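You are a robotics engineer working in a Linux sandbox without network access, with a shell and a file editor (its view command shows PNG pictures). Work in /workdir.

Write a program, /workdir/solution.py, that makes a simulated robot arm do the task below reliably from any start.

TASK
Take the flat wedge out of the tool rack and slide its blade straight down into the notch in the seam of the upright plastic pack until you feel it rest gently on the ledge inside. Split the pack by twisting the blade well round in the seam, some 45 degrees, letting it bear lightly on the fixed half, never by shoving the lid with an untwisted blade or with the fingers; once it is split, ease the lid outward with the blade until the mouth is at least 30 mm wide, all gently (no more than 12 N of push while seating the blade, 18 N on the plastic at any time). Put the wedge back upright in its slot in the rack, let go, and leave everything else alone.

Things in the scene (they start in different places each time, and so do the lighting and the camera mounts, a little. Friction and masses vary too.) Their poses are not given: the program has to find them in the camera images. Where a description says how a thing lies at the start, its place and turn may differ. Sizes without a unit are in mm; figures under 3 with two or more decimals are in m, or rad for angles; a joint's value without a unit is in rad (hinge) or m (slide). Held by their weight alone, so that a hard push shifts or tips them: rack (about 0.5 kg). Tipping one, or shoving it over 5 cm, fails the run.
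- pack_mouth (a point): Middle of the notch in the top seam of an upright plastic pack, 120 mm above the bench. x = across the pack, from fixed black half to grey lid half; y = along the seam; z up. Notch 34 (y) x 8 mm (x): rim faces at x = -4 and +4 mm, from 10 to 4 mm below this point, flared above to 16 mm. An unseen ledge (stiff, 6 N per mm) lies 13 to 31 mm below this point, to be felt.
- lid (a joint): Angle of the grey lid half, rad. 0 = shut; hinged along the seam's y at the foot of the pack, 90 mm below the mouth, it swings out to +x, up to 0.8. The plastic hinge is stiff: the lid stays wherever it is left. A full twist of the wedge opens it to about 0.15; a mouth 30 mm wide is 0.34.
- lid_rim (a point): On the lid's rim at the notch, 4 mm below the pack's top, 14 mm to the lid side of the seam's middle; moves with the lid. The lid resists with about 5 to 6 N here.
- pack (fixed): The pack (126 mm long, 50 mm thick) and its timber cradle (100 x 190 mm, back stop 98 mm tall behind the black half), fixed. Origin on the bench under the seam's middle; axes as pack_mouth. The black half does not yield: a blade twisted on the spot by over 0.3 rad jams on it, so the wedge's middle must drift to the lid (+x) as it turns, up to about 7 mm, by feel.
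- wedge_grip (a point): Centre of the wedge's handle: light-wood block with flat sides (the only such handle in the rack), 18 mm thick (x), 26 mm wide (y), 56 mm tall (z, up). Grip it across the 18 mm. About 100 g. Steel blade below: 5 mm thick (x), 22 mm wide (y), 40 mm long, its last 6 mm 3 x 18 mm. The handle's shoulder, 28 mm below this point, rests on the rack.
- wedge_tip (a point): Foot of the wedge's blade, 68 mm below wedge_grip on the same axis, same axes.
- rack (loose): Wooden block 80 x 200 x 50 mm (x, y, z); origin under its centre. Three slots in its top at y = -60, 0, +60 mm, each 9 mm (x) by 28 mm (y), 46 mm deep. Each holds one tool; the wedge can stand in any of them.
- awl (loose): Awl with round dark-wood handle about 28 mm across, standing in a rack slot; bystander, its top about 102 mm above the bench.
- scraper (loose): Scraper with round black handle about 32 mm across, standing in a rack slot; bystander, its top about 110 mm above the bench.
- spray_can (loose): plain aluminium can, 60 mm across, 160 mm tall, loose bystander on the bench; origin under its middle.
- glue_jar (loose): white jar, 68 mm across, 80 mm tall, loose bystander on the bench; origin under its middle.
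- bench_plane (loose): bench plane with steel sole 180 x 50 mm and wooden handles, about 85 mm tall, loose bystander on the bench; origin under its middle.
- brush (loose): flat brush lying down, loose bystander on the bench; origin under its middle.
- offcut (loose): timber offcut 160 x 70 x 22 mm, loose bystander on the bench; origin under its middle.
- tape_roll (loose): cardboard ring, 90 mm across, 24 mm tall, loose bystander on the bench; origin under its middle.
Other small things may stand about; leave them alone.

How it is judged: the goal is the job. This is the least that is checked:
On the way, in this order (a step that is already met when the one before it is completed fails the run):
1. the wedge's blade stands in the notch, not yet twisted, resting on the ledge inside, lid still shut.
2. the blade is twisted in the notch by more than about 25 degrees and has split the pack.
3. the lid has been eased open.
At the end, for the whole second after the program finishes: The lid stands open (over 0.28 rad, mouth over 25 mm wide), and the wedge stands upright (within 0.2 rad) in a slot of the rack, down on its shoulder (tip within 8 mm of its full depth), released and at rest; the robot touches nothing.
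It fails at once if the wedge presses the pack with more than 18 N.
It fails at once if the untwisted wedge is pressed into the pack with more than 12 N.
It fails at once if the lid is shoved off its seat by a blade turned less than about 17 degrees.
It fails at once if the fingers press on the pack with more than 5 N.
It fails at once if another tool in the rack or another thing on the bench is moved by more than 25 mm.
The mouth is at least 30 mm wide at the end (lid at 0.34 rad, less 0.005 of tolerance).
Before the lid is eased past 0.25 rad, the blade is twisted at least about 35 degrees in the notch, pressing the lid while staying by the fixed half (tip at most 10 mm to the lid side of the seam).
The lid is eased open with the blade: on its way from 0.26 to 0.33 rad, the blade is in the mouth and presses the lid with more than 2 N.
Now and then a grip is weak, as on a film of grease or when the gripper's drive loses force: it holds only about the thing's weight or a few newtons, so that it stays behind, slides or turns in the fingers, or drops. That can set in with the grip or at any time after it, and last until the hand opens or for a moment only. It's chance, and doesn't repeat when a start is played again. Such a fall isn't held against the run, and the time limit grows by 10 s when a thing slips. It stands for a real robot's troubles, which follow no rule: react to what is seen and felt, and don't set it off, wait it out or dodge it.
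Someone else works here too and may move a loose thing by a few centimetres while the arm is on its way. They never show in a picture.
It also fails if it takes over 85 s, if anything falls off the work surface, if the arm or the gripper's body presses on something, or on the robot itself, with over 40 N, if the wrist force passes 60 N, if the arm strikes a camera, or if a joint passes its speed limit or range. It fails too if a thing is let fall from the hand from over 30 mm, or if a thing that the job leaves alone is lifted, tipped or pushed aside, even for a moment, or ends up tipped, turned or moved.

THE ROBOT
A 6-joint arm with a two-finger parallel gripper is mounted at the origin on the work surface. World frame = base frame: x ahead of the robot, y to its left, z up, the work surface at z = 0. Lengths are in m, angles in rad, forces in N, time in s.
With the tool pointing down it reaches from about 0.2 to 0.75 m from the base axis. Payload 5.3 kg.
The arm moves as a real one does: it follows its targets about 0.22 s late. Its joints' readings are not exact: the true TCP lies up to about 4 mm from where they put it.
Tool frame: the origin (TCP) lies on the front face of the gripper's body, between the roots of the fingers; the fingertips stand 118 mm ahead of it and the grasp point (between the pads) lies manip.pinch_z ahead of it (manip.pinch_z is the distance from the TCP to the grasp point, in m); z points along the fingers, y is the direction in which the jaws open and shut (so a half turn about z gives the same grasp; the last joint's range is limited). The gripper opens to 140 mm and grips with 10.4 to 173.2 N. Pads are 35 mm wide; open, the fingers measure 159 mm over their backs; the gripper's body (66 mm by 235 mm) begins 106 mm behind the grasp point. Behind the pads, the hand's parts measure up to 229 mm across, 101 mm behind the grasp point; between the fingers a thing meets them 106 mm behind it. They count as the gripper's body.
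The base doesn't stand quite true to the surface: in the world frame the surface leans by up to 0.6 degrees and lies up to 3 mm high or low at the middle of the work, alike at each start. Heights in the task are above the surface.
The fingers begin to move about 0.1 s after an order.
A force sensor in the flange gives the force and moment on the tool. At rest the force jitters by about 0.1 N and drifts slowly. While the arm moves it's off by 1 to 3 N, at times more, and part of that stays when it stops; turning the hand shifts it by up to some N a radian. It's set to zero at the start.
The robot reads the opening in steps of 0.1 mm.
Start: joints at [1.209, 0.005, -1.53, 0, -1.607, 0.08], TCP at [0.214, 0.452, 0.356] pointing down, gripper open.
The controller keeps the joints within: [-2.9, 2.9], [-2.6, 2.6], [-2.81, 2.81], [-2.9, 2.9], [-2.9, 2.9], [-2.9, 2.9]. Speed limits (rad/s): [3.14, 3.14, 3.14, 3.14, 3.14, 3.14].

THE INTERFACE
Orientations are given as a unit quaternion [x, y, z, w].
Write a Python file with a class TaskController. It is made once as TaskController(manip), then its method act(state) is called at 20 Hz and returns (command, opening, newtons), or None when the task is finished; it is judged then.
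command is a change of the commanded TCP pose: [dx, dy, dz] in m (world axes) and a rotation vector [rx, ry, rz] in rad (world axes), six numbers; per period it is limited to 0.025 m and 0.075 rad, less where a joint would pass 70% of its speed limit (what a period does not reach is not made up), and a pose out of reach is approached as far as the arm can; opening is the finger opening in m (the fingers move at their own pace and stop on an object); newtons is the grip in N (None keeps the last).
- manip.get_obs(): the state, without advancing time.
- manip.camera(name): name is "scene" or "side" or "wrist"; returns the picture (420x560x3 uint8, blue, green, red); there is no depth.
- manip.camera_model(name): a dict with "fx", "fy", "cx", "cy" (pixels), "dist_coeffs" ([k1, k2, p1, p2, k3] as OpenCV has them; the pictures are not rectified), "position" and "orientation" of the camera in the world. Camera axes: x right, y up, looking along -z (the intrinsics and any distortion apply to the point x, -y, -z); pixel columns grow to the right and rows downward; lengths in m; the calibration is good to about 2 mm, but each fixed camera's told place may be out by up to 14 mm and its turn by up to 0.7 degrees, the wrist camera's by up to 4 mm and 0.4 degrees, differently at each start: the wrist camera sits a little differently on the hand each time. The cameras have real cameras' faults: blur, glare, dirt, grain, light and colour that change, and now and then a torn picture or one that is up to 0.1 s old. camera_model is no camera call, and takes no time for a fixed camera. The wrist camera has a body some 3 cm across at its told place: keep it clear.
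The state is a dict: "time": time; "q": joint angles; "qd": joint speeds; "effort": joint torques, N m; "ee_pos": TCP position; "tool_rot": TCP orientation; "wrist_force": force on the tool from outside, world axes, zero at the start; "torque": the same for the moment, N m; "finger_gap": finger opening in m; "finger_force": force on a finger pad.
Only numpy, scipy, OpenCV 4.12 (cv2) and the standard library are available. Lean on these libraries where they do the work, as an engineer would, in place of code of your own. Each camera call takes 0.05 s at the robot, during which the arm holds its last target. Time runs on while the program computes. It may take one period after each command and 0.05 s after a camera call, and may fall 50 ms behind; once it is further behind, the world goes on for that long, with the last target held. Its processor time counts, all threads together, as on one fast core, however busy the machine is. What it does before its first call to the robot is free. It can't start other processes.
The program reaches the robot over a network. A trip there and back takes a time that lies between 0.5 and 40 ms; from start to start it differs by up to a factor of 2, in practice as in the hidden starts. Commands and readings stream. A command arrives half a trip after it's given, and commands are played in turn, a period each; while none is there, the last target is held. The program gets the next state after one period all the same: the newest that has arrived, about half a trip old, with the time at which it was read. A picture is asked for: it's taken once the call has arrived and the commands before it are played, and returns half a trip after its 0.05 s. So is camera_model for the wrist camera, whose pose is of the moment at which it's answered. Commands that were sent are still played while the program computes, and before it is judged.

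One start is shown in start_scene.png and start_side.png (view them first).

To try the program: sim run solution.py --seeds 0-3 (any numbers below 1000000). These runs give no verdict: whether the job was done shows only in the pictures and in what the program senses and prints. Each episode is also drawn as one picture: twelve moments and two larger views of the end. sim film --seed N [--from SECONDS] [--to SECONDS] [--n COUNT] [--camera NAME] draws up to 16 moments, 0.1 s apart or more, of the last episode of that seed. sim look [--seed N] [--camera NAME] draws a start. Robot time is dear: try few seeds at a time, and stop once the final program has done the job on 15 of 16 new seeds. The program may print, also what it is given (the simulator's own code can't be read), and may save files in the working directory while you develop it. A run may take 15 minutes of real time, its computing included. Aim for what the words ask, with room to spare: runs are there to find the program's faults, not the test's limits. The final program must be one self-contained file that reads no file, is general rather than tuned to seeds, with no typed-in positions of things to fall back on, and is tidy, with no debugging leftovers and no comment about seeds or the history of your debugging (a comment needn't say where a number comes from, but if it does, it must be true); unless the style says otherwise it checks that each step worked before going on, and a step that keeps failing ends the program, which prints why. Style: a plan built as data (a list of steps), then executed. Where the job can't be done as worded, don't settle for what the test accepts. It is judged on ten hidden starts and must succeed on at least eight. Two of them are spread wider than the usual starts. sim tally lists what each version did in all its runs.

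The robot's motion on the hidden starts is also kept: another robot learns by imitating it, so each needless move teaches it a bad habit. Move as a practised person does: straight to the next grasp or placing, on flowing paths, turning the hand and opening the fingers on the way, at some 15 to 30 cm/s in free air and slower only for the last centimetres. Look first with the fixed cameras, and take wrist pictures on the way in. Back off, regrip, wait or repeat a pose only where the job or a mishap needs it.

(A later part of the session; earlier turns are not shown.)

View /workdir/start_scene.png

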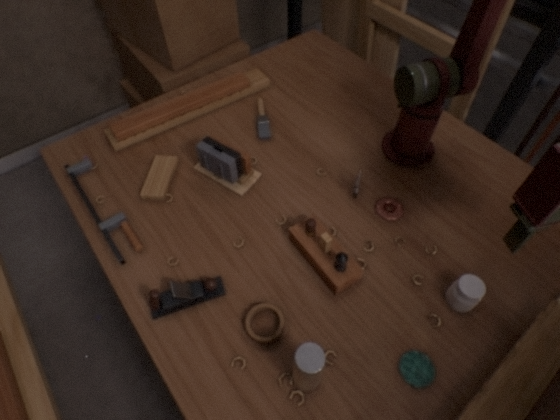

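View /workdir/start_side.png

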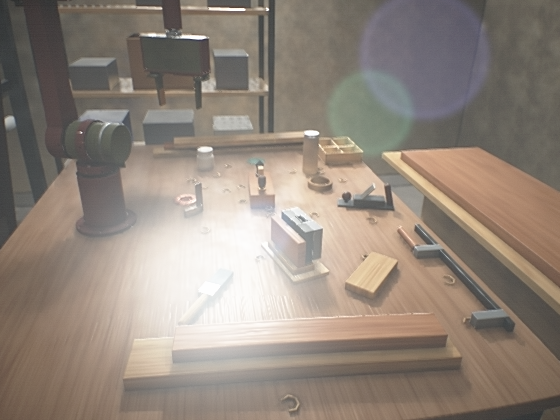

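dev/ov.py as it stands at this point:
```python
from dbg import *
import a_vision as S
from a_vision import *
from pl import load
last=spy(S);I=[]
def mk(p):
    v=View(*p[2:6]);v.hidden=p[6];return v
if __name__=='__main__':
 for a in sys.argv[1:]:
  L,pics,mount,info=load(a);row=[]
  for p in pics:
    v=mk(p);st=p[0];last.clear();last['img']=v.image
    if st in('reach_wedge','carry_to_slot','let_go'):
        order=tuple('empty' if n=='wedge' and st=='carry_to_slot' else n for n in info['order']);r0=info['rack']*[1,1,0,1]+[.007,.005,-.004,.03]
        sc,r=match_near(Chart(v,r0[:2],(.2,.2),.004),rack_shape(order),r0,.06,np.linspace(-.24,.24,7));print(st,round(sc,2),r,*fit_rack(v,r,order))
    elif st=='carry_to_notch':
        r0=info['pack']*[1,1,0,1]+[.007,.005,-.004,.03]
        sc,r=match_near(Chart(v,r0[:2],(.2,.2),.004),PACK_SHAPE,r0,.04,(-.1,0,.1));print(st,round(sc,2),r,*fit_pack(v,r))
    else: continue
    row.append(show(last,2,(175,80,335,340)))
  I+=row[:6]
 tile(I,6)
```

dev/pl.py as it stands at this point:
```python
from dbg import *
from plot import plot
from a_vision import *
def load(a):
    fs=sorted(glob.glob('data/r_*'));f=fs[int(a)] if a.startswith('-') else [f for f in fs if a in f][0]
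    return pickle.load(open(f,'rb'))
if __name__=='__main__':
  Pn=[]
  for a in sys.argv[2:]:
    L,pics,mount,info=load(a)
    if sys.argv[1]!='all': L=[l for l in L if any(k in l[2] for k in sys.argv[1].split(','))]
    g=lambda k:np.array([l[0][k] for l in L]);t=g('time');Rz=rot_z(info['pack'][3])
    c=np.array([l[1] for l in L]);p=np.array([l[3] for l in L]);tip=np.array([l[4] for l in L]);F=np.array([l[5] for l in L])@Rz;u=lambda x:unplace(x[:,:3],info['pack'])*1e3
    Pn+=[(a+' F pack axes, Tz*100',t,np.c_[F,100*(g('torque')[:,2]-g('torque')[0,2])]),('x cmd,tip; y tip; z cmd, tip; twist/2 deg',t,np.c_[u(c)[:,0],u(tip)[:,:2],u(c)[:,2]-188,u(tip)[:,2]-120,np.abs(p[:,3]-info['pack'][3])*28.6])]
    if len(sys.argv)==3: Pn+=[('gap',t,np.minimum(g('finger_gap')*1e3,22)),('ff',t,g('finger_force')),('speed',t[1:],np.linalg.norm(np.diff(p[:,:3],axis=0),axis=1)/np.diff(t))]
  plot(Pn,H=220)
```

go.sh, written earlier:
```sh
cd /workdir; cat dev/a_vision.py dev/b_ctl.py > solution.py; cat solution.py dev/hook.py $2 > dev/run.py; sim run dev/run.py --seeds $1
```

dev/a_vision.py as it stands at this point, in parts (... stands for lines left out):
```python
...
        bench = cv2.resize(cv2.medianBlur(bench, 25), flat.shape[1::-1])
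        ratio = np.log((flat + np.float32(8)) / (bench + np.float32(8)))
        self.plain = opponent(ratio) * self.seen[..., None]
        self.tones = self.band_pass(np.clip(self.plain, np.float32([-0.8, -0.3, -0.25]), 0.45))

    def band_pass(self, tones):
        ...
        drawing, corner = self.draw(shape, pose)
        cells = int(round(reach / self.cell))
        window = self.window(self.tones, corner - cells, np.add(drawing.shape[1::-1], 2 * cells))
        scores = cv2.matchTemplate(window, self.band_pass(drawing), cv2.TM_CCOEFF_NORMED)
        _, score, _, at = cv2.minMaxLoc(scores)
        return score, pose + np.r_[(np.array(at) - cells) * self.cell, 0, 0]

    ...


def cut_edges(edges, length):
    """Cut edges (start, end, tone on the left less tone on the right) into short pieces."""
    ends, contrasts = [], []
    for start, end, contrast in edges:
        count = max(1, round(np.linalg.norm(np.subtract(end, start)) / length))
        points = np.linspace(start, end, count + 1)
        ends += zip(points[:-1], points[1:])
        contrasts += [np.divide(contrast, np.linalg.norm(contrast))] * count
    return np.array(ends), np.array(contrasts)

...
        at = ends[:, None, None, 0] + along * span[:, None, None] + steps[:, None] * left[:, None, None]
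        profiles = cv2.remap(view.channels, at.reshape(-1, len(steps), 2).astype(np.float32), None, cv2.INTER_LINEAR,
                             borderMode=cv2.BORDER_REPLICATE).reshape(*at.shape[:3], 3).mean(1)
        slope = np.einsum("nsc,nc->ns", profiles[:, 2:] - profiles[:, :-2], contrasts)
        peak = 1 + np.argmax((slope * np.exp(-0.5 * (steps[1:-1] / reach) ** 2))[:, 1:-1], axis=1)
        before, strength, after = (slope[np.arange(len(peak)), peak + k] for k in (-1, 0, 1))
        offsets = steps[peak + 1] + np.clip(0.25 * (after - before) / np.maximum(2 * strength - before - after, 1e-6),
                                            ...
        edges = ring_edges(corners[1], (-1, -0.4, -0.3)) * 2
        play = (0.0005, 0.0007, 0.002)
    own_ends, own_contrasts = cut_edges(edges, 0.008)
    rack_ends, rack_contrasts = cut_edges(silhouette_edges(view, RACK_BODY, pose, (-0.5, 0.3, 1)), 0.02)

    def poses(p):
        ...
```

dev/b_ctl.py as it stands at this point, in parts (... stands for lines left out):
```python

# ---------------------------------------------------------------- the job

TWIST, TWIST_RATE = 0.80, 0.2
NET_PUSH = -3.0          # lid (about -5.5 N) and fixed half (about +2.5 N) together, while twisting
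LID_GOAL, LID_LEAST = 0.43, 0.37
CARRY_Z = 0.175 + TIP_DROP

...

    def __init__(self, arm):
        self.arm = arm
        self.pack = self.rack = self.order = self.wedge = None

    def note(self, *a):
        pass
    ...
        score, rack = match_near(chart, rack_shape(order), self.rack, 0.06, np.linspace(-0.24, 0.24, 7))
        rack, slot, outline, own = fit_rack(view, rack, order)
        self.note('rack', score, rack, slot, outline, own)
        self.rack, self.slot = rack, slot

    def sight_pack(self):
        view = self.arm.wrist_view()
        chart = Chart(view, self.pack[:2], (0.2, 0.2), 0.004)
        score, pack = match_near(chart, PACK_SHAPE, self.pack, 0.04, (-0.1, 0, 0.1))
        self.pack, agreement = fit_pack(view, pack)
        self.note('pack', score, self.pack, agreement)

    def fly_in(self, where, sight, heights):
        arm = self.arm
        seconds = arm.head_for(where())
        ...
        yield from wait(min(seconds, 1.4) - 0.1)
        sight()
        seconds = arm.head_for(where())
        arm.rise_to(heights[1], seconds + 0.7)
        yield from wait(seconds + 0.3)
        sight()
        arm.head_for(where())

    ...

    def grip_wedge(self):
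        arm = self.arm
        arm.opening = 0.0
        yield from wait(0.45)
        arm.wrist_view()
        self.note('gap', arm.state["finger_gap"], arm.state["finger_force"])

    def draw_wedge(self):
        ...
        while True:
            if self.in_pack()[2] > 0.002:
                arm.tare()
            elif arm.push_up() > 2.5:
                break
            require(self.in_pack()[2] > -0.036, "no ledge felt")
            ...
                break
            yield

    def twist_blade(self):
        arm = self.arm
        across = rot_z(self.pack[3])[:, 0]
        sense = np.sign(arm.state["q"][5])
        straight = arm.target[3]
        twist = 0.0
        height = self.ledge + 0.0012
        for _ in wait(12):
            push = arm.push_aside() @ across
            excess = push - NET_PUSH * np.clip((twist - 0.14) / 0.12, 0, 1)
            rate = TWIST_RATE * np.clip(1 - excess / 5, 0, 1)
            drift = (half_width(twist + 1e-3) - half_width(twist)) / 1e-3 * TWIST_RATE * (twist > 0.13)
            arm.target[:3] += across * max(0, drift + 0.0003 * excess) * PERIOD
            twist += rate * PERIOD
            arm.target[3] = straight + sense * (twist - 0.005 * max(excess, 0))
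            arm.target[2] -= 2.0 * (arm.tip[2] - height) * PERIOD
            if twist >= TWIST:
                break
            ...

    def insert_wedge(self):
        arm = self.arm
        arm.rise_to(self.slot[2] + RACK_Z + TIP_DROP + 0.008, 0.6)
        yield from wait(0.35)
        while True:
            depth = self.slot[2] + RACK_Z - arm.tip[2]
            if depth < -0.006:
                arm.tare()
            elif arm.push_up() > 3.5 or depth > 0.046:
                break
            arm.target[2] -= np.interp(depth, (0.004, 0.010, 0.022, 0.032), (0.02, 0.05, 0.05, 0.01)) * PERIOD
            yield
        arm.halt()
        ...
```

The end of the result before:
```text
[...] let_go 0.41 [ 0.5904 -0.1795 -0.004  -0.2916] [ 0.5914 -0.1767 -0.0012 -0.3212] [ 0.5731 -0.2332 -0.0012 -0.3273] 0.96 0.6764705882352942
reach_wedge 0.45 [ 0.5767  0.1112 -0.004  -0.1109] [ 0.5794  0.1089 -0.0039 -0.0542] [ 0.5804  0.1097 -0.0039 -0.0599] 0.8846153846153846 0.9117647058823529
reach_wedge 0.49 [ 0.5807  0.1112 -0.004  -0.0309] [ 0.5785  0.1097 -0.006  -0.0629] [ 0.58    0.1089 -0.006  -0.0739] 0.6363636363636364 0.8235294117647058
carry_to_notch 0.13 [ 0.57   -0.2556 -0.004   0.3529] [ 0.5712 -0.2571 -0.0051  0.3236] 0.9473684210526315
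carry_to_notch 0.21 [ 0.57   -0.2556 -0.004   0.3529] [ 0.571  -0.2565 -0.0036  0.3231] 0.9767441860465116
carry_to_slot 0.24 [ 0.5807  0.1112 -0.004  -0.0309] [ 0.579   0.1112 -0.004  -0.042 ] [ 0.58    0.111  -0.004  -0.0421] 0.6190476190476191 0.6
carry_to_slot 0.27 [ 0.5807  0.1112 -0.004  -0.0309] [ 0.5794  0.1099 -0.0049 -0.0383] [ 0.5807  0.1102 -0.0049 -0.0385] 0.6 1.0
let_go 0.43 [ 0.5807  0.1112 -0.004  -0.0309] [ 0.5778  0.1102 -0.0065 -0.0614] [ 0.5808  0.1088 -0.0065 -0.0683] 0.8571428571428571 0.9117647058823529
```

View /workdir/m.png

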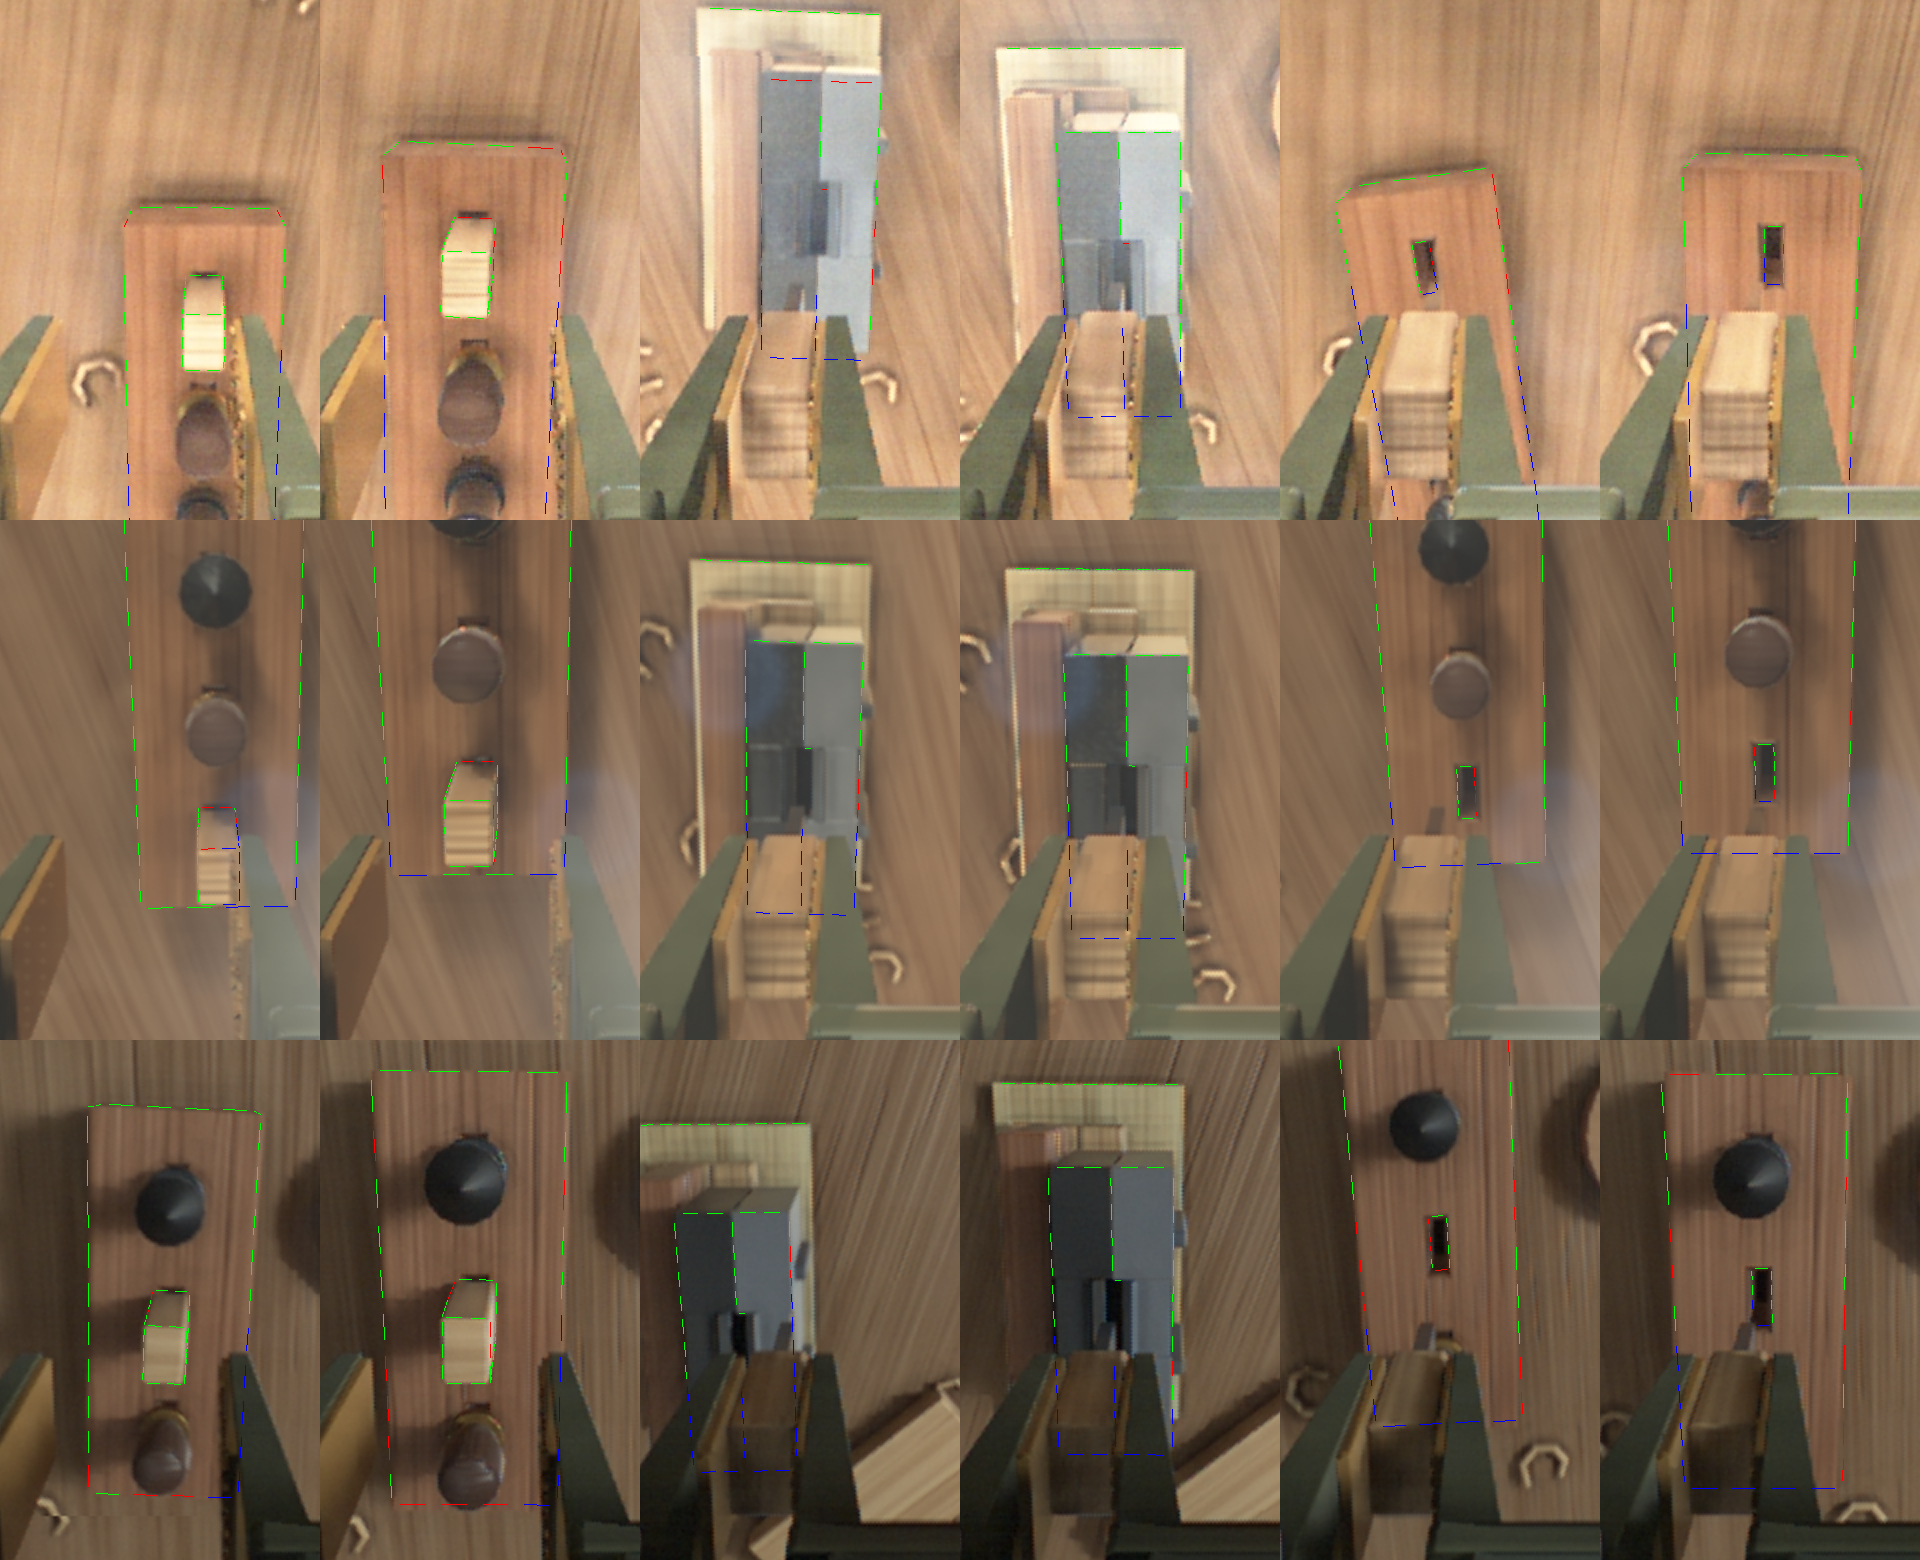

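```bash
cd /workdir; python3 - <<'E'
s=open('dev/a_vision.py').read()
s=s.replace('''    """Cut edges (start, end, tone on the left less tone on the right) into short pieces."""''','''    """Cut edges (start, end, contrast) into short pieces.

    A contrast is the tone on the left less the tone on the right; a fourth number, if given,
    stands for a step in lightness of either sign.
    """''')
s=s.replace("contrasts += [np.divide(contrast, np.linalg.norm(contrast))] * count","contrasts += [np.pad(contrast, (0, 4 - len(contrast))) / np.linalg.norm(contrast)] * count")
s=s.replace('''        slope = np.einsum("nsc,nc->ns", profiles[:, 2:] - profiles[:, :-2], contrasts)
''','''        slopes = profiles[:, 2:] - profiles[:, :-2]
        slope = np.einsum("nsc,nc->ns", np.dstack([slopes, np.abs(slopes[..., 0])]), contrasts)
''')
s=s.replace("pose, (-0.5, 0.3, 1))","pose, (0, 0.2, 1, 0.7))")
s=s.replace('''        scores = cv2.matchTemplate(window, self.band_pass(drawing), cv2.TM_CCOEFF_NORMED)
''','''        drawing = self.band_pass(drawing)
        scores = cv2.matchTemplate(window, drawing, cv2.TM_CCOEFF_NORMED)
        if self.view.hidden.any():
            energy = (drawing ** 2).sum(2)
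            in_sight = cv2.matchTemplate(self.window(self.seen, corner - cells, window.shape[1::-1]), energy, cv2.TM_CCORR)
            scores /= np.sqrt(np.maximum(in_sight / energy.sum(), 0.3))
''')
s=s.replace("self.tones = self.band_pass(np.clip(self.plain, np.float32([-0.8, -0.3, -0.25]), 0.45))","self.tones = self.band_pass(np.clip(self.plain, np.float32([-0.8, -0.3, -0.25]), 0.45)) * self.seen[..., None]")
open('dev/a_vision.py','w').write(s)

s=open('dev/b_ctl.py').read()
s=s.replace("TWIST, TWIST_RATE = 0.80, 0.2","TWIST, TWIST_RATE = 0.84, 0.2").replace("NET_PUSH = -3.0 ","NET_PUSH = -2.5 ").replace("LID_GOAL, LID_LEAST = 0.43","LID_GOAL, LID_LEAST = 0.47")
s=s.replace("self.pack = self.rack = self.order = self.wedge = None","self.pack = self.rack = self.order = self.wedge = None\n        self.levels = [0.0]")
s=s.replace("""        self.rack, self.slot = rack, slot
""","""        self.rack, self.slot = rack, slot
        self.levels.append(rack[2]); self.rack[2] = self.slot[2] = np.median(self.levels)
""")
s=s.replace("""        self.note('pack', score, self.pack, agreement)
""","""        self.note('pack', score, self.pack, agreement)
        self.levels += [self.pack[2]]; self.pack[2] = np.median(self.levels)
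""")
s=s.replace("""        arm.rise_to(heights[1], seconds + 0.7)
        yield from wait(seconds + 0.3)
""","""        arm.rise_to(heights[1], seconds + 0.5)
        yield from wait(seconds + 0.45)
""")
a=s.index("            elif arm.push_up() > 2.5");b=s.index("    def twist_blade")
s=s[:a]+'''            elif arm.push_up() > 2.0:
                break
            require(self.in_pack()[2] > -0.038, "no ledge felt")
            arm.target[2] -= 0.0045 * PERIOD
            yield
        arm.halt()
        rest = arm.target[2]
        arm.target[2] += 0.0008
        self.note('ledge', self.in_pack(), arm.push_aside())
        yield from wait(0.2)
        arm.wrist_view()
        self.note('rest', arm.push_up(4), arm.push_aside())
        self.ledge = arm.tip[2]
        for _ in wait(3):
            if arm.tip[2] > self.ledge + 0.0003:
                break
            arm.target[2] += 0.003 * PERIOD
            yield
        arm.target[2] = rest + 0.0015

'''+s[b:]
s=s.replace("height = self.ledge + 0.0012","height = self.ledge + 0.0015")
s=s.replace("max(0, drift + 0.0003 * excess)","(drift * np.clip(1 + excess / 3, 0, 1) + 0.0003 * max(excess, 0))")
s=s.replace("arm.target[2] -= 2.0 * (arm.tip[2] - height) * PERIOD","arm.target[2] += (1.2 * (height - arm.tip[2]) + 0.001 * max(arm.push_up() - 2.5, 0)) * PERIOD")
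s=s.replace("""        arm.opening = 0.0
        yield from wait(0.45)
""","""        arm.opening = 0.0
        yield from wait(0.45)
        self.racked_tip = arm.tip[2]
""")
s=s.replace("arm.rise_to(self.slot[2] + RACK_Z + TIP_DROP + 0.008, 0.6)","arm.rise_to(self.racked_tip + 0.04 + TIP_DROP + 0.008, 0.6)").replace("depth = self.slot[2] + RACK_Z - arm.tip[2]","depth = self.racked_tip + 0.04 - arm.tip[2]").replace("(0.004, 0.010, 0.022, 0.032), (0.02, 0.05, 0.05, 0.01)","(0.003, 0.008, 0.018, 0.031), (0.02, 0.05, 0.05, 0.007)")
open('dev/b_ctl.py','w').write(s)
E
python3 dev/ov.py -3 -2 -1 | grep -v notch; bash dev/go.sh 3-8 | cut -c1-170; python3 dev/pl.py seat,twist,ease,withd -3 -2 -1; cp m.png m2.png;python3 dev/pl.py seat,twist,ease,withd -6 -5 -4
```

View /workdir/m.png

View /workdir/m2.png

```text
reach_wedge 0.61 [ 0.4842 -0.2521 -0.004   0.1117] [ 0.4874 -0.2549 -0.007   0.1636] [ 0.4774 -0.1944 -0.007   0.1675] 1.0 1.0
reach_wedge 0.64 [ 0.4842 -0.2441 -0.004   0.1917] [ 0.4823 -0.2469 -0.0071  0.1402] [ 0.4739 -0.1875 -0.0071  0.1316] 0.9285714285714286 0.8235294117647058
carry_to_slot 0.21 [ 0.4882 -0.2441 -0.004   0.2717] [ 0.4818 -0.2467 -0.0038  0.1809] [ 0.4701 -0.1871 -0.0038  0.181 ] 1.0 0.8571428571428571
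carry_to_slot 0.29 [ 0.4882 -0.2441 -0.004   0.2717] [ 0.4827 -0.2463 -0.0044  0.1804] [ 0.473  -0.1869 -0.0044  0.1805] 1.0 1.0
let_go 0.61 [ 0.4842 -0.2481 -0.004   0.1917] [ 0.4822 -0.246  -0.0038  0.1733] [ 0.4721 -0.188  -0.0038  0.1687] 0.8333333333333334 0.8235294117647058
reach_wedge 0.44 [ 0.5944 -0.1795 -0.004  -0.2916] [ 0.5923 -0.1781 -0.0045 -0.3159] [ 0.5738 -0.2339 -0.0045 -0.3166] 1.0 0.7142857142857143
reach_wedge 0.43 [ 0.5904 -0.1795 -0.004  -0.2916] [ 0.5917 -0.1773 -0.0035 -0.3096] [ 0.5735 -0.2339 -0.0035 -0.3154] 0.9565217391304348 0.8823529411764706
carry_to_slot 0.45 [ 0.5904 -0.1795 -0.004  -0.2916] [ 0.5911 -0.178  -0.0034 -0.3201] [ 0.5717 -0.2346 -0.0034 -0.3201] 1.0 0.6
carry_to_slot 0.46 [ 0.5904 -0.1795 -0.004  -0.2916] [ 0.5911 -0.1768 -0.005  -0.3191] [ 0.5722 -0.2337 -0.005  -0.319 ] 1.0 0.75
let_go 0.41 [ 0.5904 -0.1795 -0.004  -0.2916] [ 0.5915 -0.1766 -0.0026 -0.3185] [ 0.5727 -0.2337 -0.0026 -0.3234] 1.0 0.6764705882352942
reach_wedge 0.46 [ 0.5807  0.1112 -0.004  -0.0309] [ 0.5801  0.108  -0.0032 -0.0645] [ 0.5805  0.11   -0.0032 -0.0694] 1.0 0.9411764705882353
reach_wedge 0.5 [ 0.5807  0.1112 -0.004  -0.0309] [ 0.5796  0.1099 -0.0044 -0.0669] [ 0.5802  0.1094 -0.0044 -0.0781] 0.8636363636363636 0.8823529411764706
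carry_to_slot 0.29 [ 0.5807  0.1112 -0.004  -0.0309] [ 0.579   0.1108 -0.003  -0.0619] [ 0.5801  0.1111 -0.003  -0.0619] 1.0 0.7
carry_to_slot 0.35 [ 0.5807  0.1112 -0.004  -0.0309] [ 0.5793  0.1102 -0.0037 -0.0611] [ 0.5807  0.1104 -0.0037 -0.0611] 1.0 1.0
let_go 0.47 [ 0.5807  0.1112 -0.004  -0.0309] [ 0.5789  0.11   -0.0061 -0.0683] [ 0.5809  0.1089 -0.0061 -0.074 ] 0.7857142857142857 0.9411764705882353
seed 3: ran (32.01 s, 0.43 s of it while the program computed)
  peaks (forces smoothed over 0.04 s; joint_speed as a share of its limit): {'wrist_N': 9.34, 'joint_speed': 0.25}
  printed:
    0.0 survey 0.963 Sighting(score=0.6465727761387825, pose=array([ 0.486, -0.176,  0.   ,  0.07 ]), variant=0) Sighting(score=0.5007310211658478, pose=array([ 0.546 ,  
    2.9 rack 0.556 [ 0.5375  0.1453 -0.0019 -0.2299] [ 0.5512  0.204  -0.0019 -0.2295] 1.0 0.912
    3.8 rack 0.525 [ 0.5347  0.1462 -0.0016 -0.263 ] [ 0.5513  0.2045 -0.0016 -0.2661] 1.0 0.941
    5.5 gap 0.018 69.995
    8.5 pack 0.568 [ 0.4757 -0.1817 -0.0002  0.0682] 0.789
    9.4 pack 0.45 [ 0.4764 -0.1809 -0.0027  0.0619] 0.976
    14.9 ledge [ 0.0002  0.0003 -0.0248] [-0.7068  0.2247  0.    ]
    15.2 rest 4.232 [-1.0726  0.3776  0.    ]
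    20.4 twisted [ 0.0059 -0.     -0.0233] 0.847 (np.float64(0.12163068155446571), np.float64(1.0))
    23.0 eased [ 0.0298  0.0003 -0.0263] (np.float64(0.4169680334223446), np.float64(0.8636363636363636))
    26.0 rack -0.008 [ 0.535   0.1465 -0.0026 -0.2371] [ 0.5492  0.2048 -0.0026 -0.2371] 0.905 0.3
    26.9 rack -0.012 [ 0.5352  0.1464 -0.0021 -0.2363] [ 0.5491  0.2044 -0.0021 -0.2363] 1.0 0.8
    29.4 inserted 0.04 [-1.4941 -0.2139  0.    ]
    30.7 rack 0.52 [ 0.5341  0.1465 -0.0021 -0.251 ] [ 0.5488  0.2057 -0.0021 -0.2549] 1.0 0.824
    /workdir/data/r_1799218099565.pkl
seed 4: ran (31.77 s, 0.35 s of it while the program computed)
  peaks (forces smoothed over 0.04 s; joint_speed as a share of its limit): {'wrist_N': 11.22, 'joint_speed': 0.36}
  printed:
    0.0 survey 0.963 Sighting(score=0.43267737329006195, pose=array([ 0.586 ,  0.172 ,  0.    , -0.2618]), variant=0) Sighting(score=0.4767288938164711, pose=array([ 0.55
    4.0 rack 0.443 [ 0.5607 -0.2554 -0.0028 -0.2279] [ 0.5746 -0.1957 -0.0028 -0.216 ] 1.0 1.0
    4.8 rack 0.41 [ 0.5557 -0.2497 -0.0027 -0.2465] [ 0.5702 -0.1912 -0.0027 -0.251 ] 1.0 0.676
    6.5 gap 0.018 69.94
    9.4 pack 0.569 [ 0.5933  0.1719 -0.001  -0.2952] 0.84
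    10.2 pack 0.501 [ 0.5944  0.1712 -0.003  -0.2889] 1.0
    14.8 ledge [ 0.0003  0.0001 -0.0208] [-0.564  -0.1269  0.    ]
    15.1 rest 3.792 [-0.7353 -0.2096  0.    ]
    20.2 twisted [ 0.0055  0.0001 -0.0195] 0.847 (np.float64(0.11850643434049063), np.float64(0.9090909090909091))
    22.8 eased [ 0.0281 -0.0013 -0.0254] (np.float64(0.39743829274668946), np.float64(0.9545454545454546))
    25.7 rack -0.013 [ 0.5556 -0.2506 -0.0026 -0.2067] [ 0.5682 -0.1911 -0.0026 -0.2067] 1.0 0.667
    26.6 rack -0.062 [ 0.5557 -0.2494 -0.0008 -0.2083] [ 0.5682 -0.1902 -0.0008 -0.2083] 1.0 0.8
    29.3 inserted 0.04 [-1.8963  0.8853  0.    ]
    30.5 rack 0.436 [ 0.554  -0.2489 -0.0035 -0.2327] [ 0.5677 -0.1899 -0.0035 -0.2394] 1.0 0.735
    /workdir/data/r_1799218099718.pkl
seed 5: ran (32.57 s, 0.4 s of it while the program computed)
  peaks (forces smoothed over 0.04 s; joint_speed as a share of its limit): {'wrist_N': 7.6, 'joint_speed': 0.24}
  printed:
    0.0 survey 0.889 Sighting(score=0.4082487225532532, pose=array([ 0.482 , -0.196 ,  0.    , -0.1218]), variant=0) Sighting(score=0.33545366674661636, pose=array([ 0.55
    3.1 rack 0.38 [ 0.5516  0.182  -0.0025 -0.331 ] [ 0.5325  0.1255 -0.0025 -0.3289] 0.96 0.971
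    3.9 rack 0.395 [ 0.5501  0.1811 -0.0036 -0.3295] [ 0.5316  0.1258 -0.0036 -0.342 ] 1.0 0.941
    5.6 gap 0.018 70.001
    8.4 pack 0.5 [ 0.4733 -0.1855 -0.0024 -0.1517] 1.0
    9.3 pack 0.406 [ 0.473  -0.1856 -0.0036 -0.1558] 0.902
    15.7 ledge [ 0.0001  0.0003 -0.0291] [-0.6496  0.2879  0.    ]
    16.0 rest 3.913 [-0.8393  0.3794  0.    ]
    21.3 twisted [ 0.0055  0.0001 -0.0278] 0.847 (np.float64(0.12382101087172778), np.float64(1.0))
    23.9 eased [ 0.0321 -0.0003 -0.0284] (np.float64(0.45032325645810295), np.float64(0.9090909090909091))
    26.6 rack 0.223 [ 0.5498  0.1822 -0.0029 -0.331 ] [ 0.5305  0.1257 -0.0029 -0.331 ] 1.0 0.7
    27.5 rack 0.263 [ 0.5503  0.183  -0.0028 -0.3319] [ 0.5311  0.1261 -0.0028 -0.3319] 1.0 0.8
    30.1 inserted 0.04 [-1.1942 -0.3206  0.    ]
    31.3 rack 0.388 [ 0.5497  0.1818 -0.0034 -0.3377] [ 0.5317  0.1256 -0.0034 -0.3501] 1.0 0.912
    /workdir/data/r_1799218099458.pkl
seed 6: ran (33.52 s, 0.42 s of it while the program computed)
  peaks (forces smoothed over 0.04 s; joint_speed as a share of its limit): {'wrist_N': 7.96, 'joint_speed': 0.31}
  printed:
    0.0 survey 0.815 Sighting(score=0.5815692618489265, pose=array([ 0.574,  0.212,  0.   , -0.07 ]), variant=0) Sighting(score=0.5084247440099716, pose=array([ 0.646, -0
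    4.3 rack 0.53 [ 0.6341 -0.1841 -0.0039 -0.1197] [ 0.627  -0.2426 -0.0039 -0.1293] 1.0 1.0
    5.2 rack 0.441 [ 0.6309 -0.1803 -0.0021 -0.1203] [ 0.6241 -0.239  -0.0021 -0.1242] 1.0 0.794
    6.9 gap 0.018 69.908
    10.1 pack 0.533 [ 0.5664  0.2117 -0.0029 -0.1051] 0.977
    10.9 pack 0.45 [ 0.5675  0.2111 -0.0044 -0.0843] 0.905
    16.3 ledge [ 0.0003  0.     -0.0241] [-0.5102 -0.2517  0.    ]
    16.6 rest 4.032 [ 0.2561 -0.8245  0.    ]
    21.8 twisted [ 0.006   0.0002 -0.0229] 0.848 (np.float64(0.12700557302783463), np.float64(0.9090909090909091))
    24.4 eased [ 0.0295 -0.0008 -0.0262] (np.float64(0.4085320818387924), np.float64(0.9545454545454546))
    27.6 rack 0.445 [ 0.6296 -0.1797 -0.0035 -0.1309] [ 0.6221 -0.2388 -0.0035 -0.1308] 1.0 0.833
    28.4 rack 0.372 [ 0.6303 -0.1775 -0.0019 -0.1316] [ 0.6223 -0.237  -0.0019 -0.1315] 0.941 0.714
    31.0 inserted 0.04 [-1.1486  0.5225  0.    ]
    32.2 rack 0.465 [ 0.6303 -0.1778 -0.0014 -0.1315] [ 0.6219 -0.2369 -0.0014 -0.1375] 0.909 0.794
    /workdir/data/r_1799218099459.pkl
seed 7: ran (29.17 s, 0.4 s of it while the program computed)
  peaks (forces smoothed over 0.04 s; joint_speed as a share of its limit): {'wrist_N': 10.97, 'joint_speed': 0.32}
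  printed:
    0.0 survey 0.889 Sighting(score=0.5108961910009384, pose=array([ 0.53  , -0.16  ,  0.    , -0.1918]), variant=0) Sighting(score=0.38444729149341583, pose=array([0.598
    3.0 rack 0.451 [ 0.6038  0.1476 -0.0002  0.2194] [ 0.5894  0.2078 -0.0002  0.2155] 0.941 0.792
    3.9 rack 0.461 [ 0.6027  0.1474 -0.0009  0.2086] [ 0.5905  0.2078 -0.0009  0.2044] 1.0 0.853
    5.5 gap 0.018 69.975
    8.5 pack 0.449 [ 0.5392 -0.1733 -0.003  -0.1917] 0.93
    9.4 pack 0.546 [ 0.5395 -0.1726 -0.0019 -0.1894] 0.929
    12.0 ledge [ 0.0001  0.     -0.0115] [-0.6784  0.1338  0.    ]
    12.2 rest 3.95 [-0.7486  0.2045  0.    ]
    17.6 twisted [ 0.0068  0.0006 -0.0103] 0.848 (np.float64(0.11222412222200936), np.float64(0.8636363636363636))
    20.2 eased [ 0.0271  0.0008 -0.0266] (np.float64(0.36942995598340866), np.float64(0.9090909090909091))
    23.1 rack 0.166 [ 0.6029  0.1477 -0.0005  0.2246] [ 0.5894  0.2063 -0.0005  0.2246] 0.905 0.6
    24.0 rack -0.094 [ 0.6036  0.1479 -0.0004  0.2346] [ 0.5895  0.2063 -0.0004  0.2346] 0.938 0.8
    26.7 inserted 0.04 [-1.8187 -0.6054  0.    ]
    27.9 rack 0.481 [ 0.6033  0.1478 -0.0003  0.2329] [ 0.5896  0.2069 -0.0003  0.2336] 1.0 0.618
    /workdir/data/r_1799218225327.pkl
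seed 8: ran (32.88 s, 0.43 s of it while the program computed)
  peaks (forces smoothed over 0.04 s; joint_speed as a share of its limit): {'wrist_N': 9.15, 'joint_speed': 0.27}
  printed:
    0.0 survey 1.0 Sighting(score=0.4936837702989578, pose=array([0.522 , 0.208 , 0.    , 0.1918]), variant=0) Sighting(score=0.40819332748651505, pose=array([ 0.558, -0.
    4.2 rack 0.556 [ 0.5437 -0.2397 -0.0017 -0.0937] [ 0.5435 -0.2384 -0.0017 -0.0981] 0.923 0.735
    5.1 rack 0.318 [ 0.5427 -0.2389 -0.0025 -0.0952] [ 0.5428 -0.238  -0.0025 -0.0975] 1.0 0.471
    6.7 gap 0.018 69.987
    10.0 pack 0.59 [ 0.5042  0.2137 -0.002   0.2005] 0.98
    10.9 pack 0.525 [ 0.5036  0.2131 -0.0076  0.1998] 0.976
    15.5 ledge [ 0.0002  0.0002 -0.0207] [-0.6951 -0.2818  0.    ]
    15.8 rest 4.018 [-0.9649 -0.3209  0.    ]
    21.1 twisted [ 0.0063  0.0007 -0.0196] 0.848 (np.float64(0.1309778409713549), np.float64(0.9090909090909091))
    23.7 eased [ 0.0303  0.0003 -0.0256] (np.float64(0.42408572095869285), np.float64(0.9090909090909091))
    27.0 rack 0.212 [ 0.5426 -0.2397 -0.0013 -0.0919] [ 0.5423 -0.2395 -0.0013 -0.092 ] 0.957 0.714
    27.8 rack 0.197 [ 0.5422 -0.2381 -0.0017 -0.0941] [ 0.5425 -0.2384 -0.0017 -0.0941] 1.0 0.8
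    30.4 inserted 0.04 [-1.2734  0.7646  0.    ]
    31.6 rack 0.303 [ 0.542  -0.2385 -0.0012 -0.0968] [ 0.5424 -0.2401 -0.0012 -0.0987] 1.0 0.588
    /workdir/data/r_1799218229030.pkl
seed 3 drawn, picture: /workdir/pics/film_42_3.png
seed 4 drawn, picture: /workdir/pics/film_42_4.png
seed 5 drawn, picture: /workdir/pics/film_42_5.png
seed 6 drawn, picture: /workdir/pics/film_42_6.png
seed 7 drawn, picture: /workdir/pics/film_42_7.png
seed 8 drawn, picture: /workdir/pics/film_42_8.png
6 run
```

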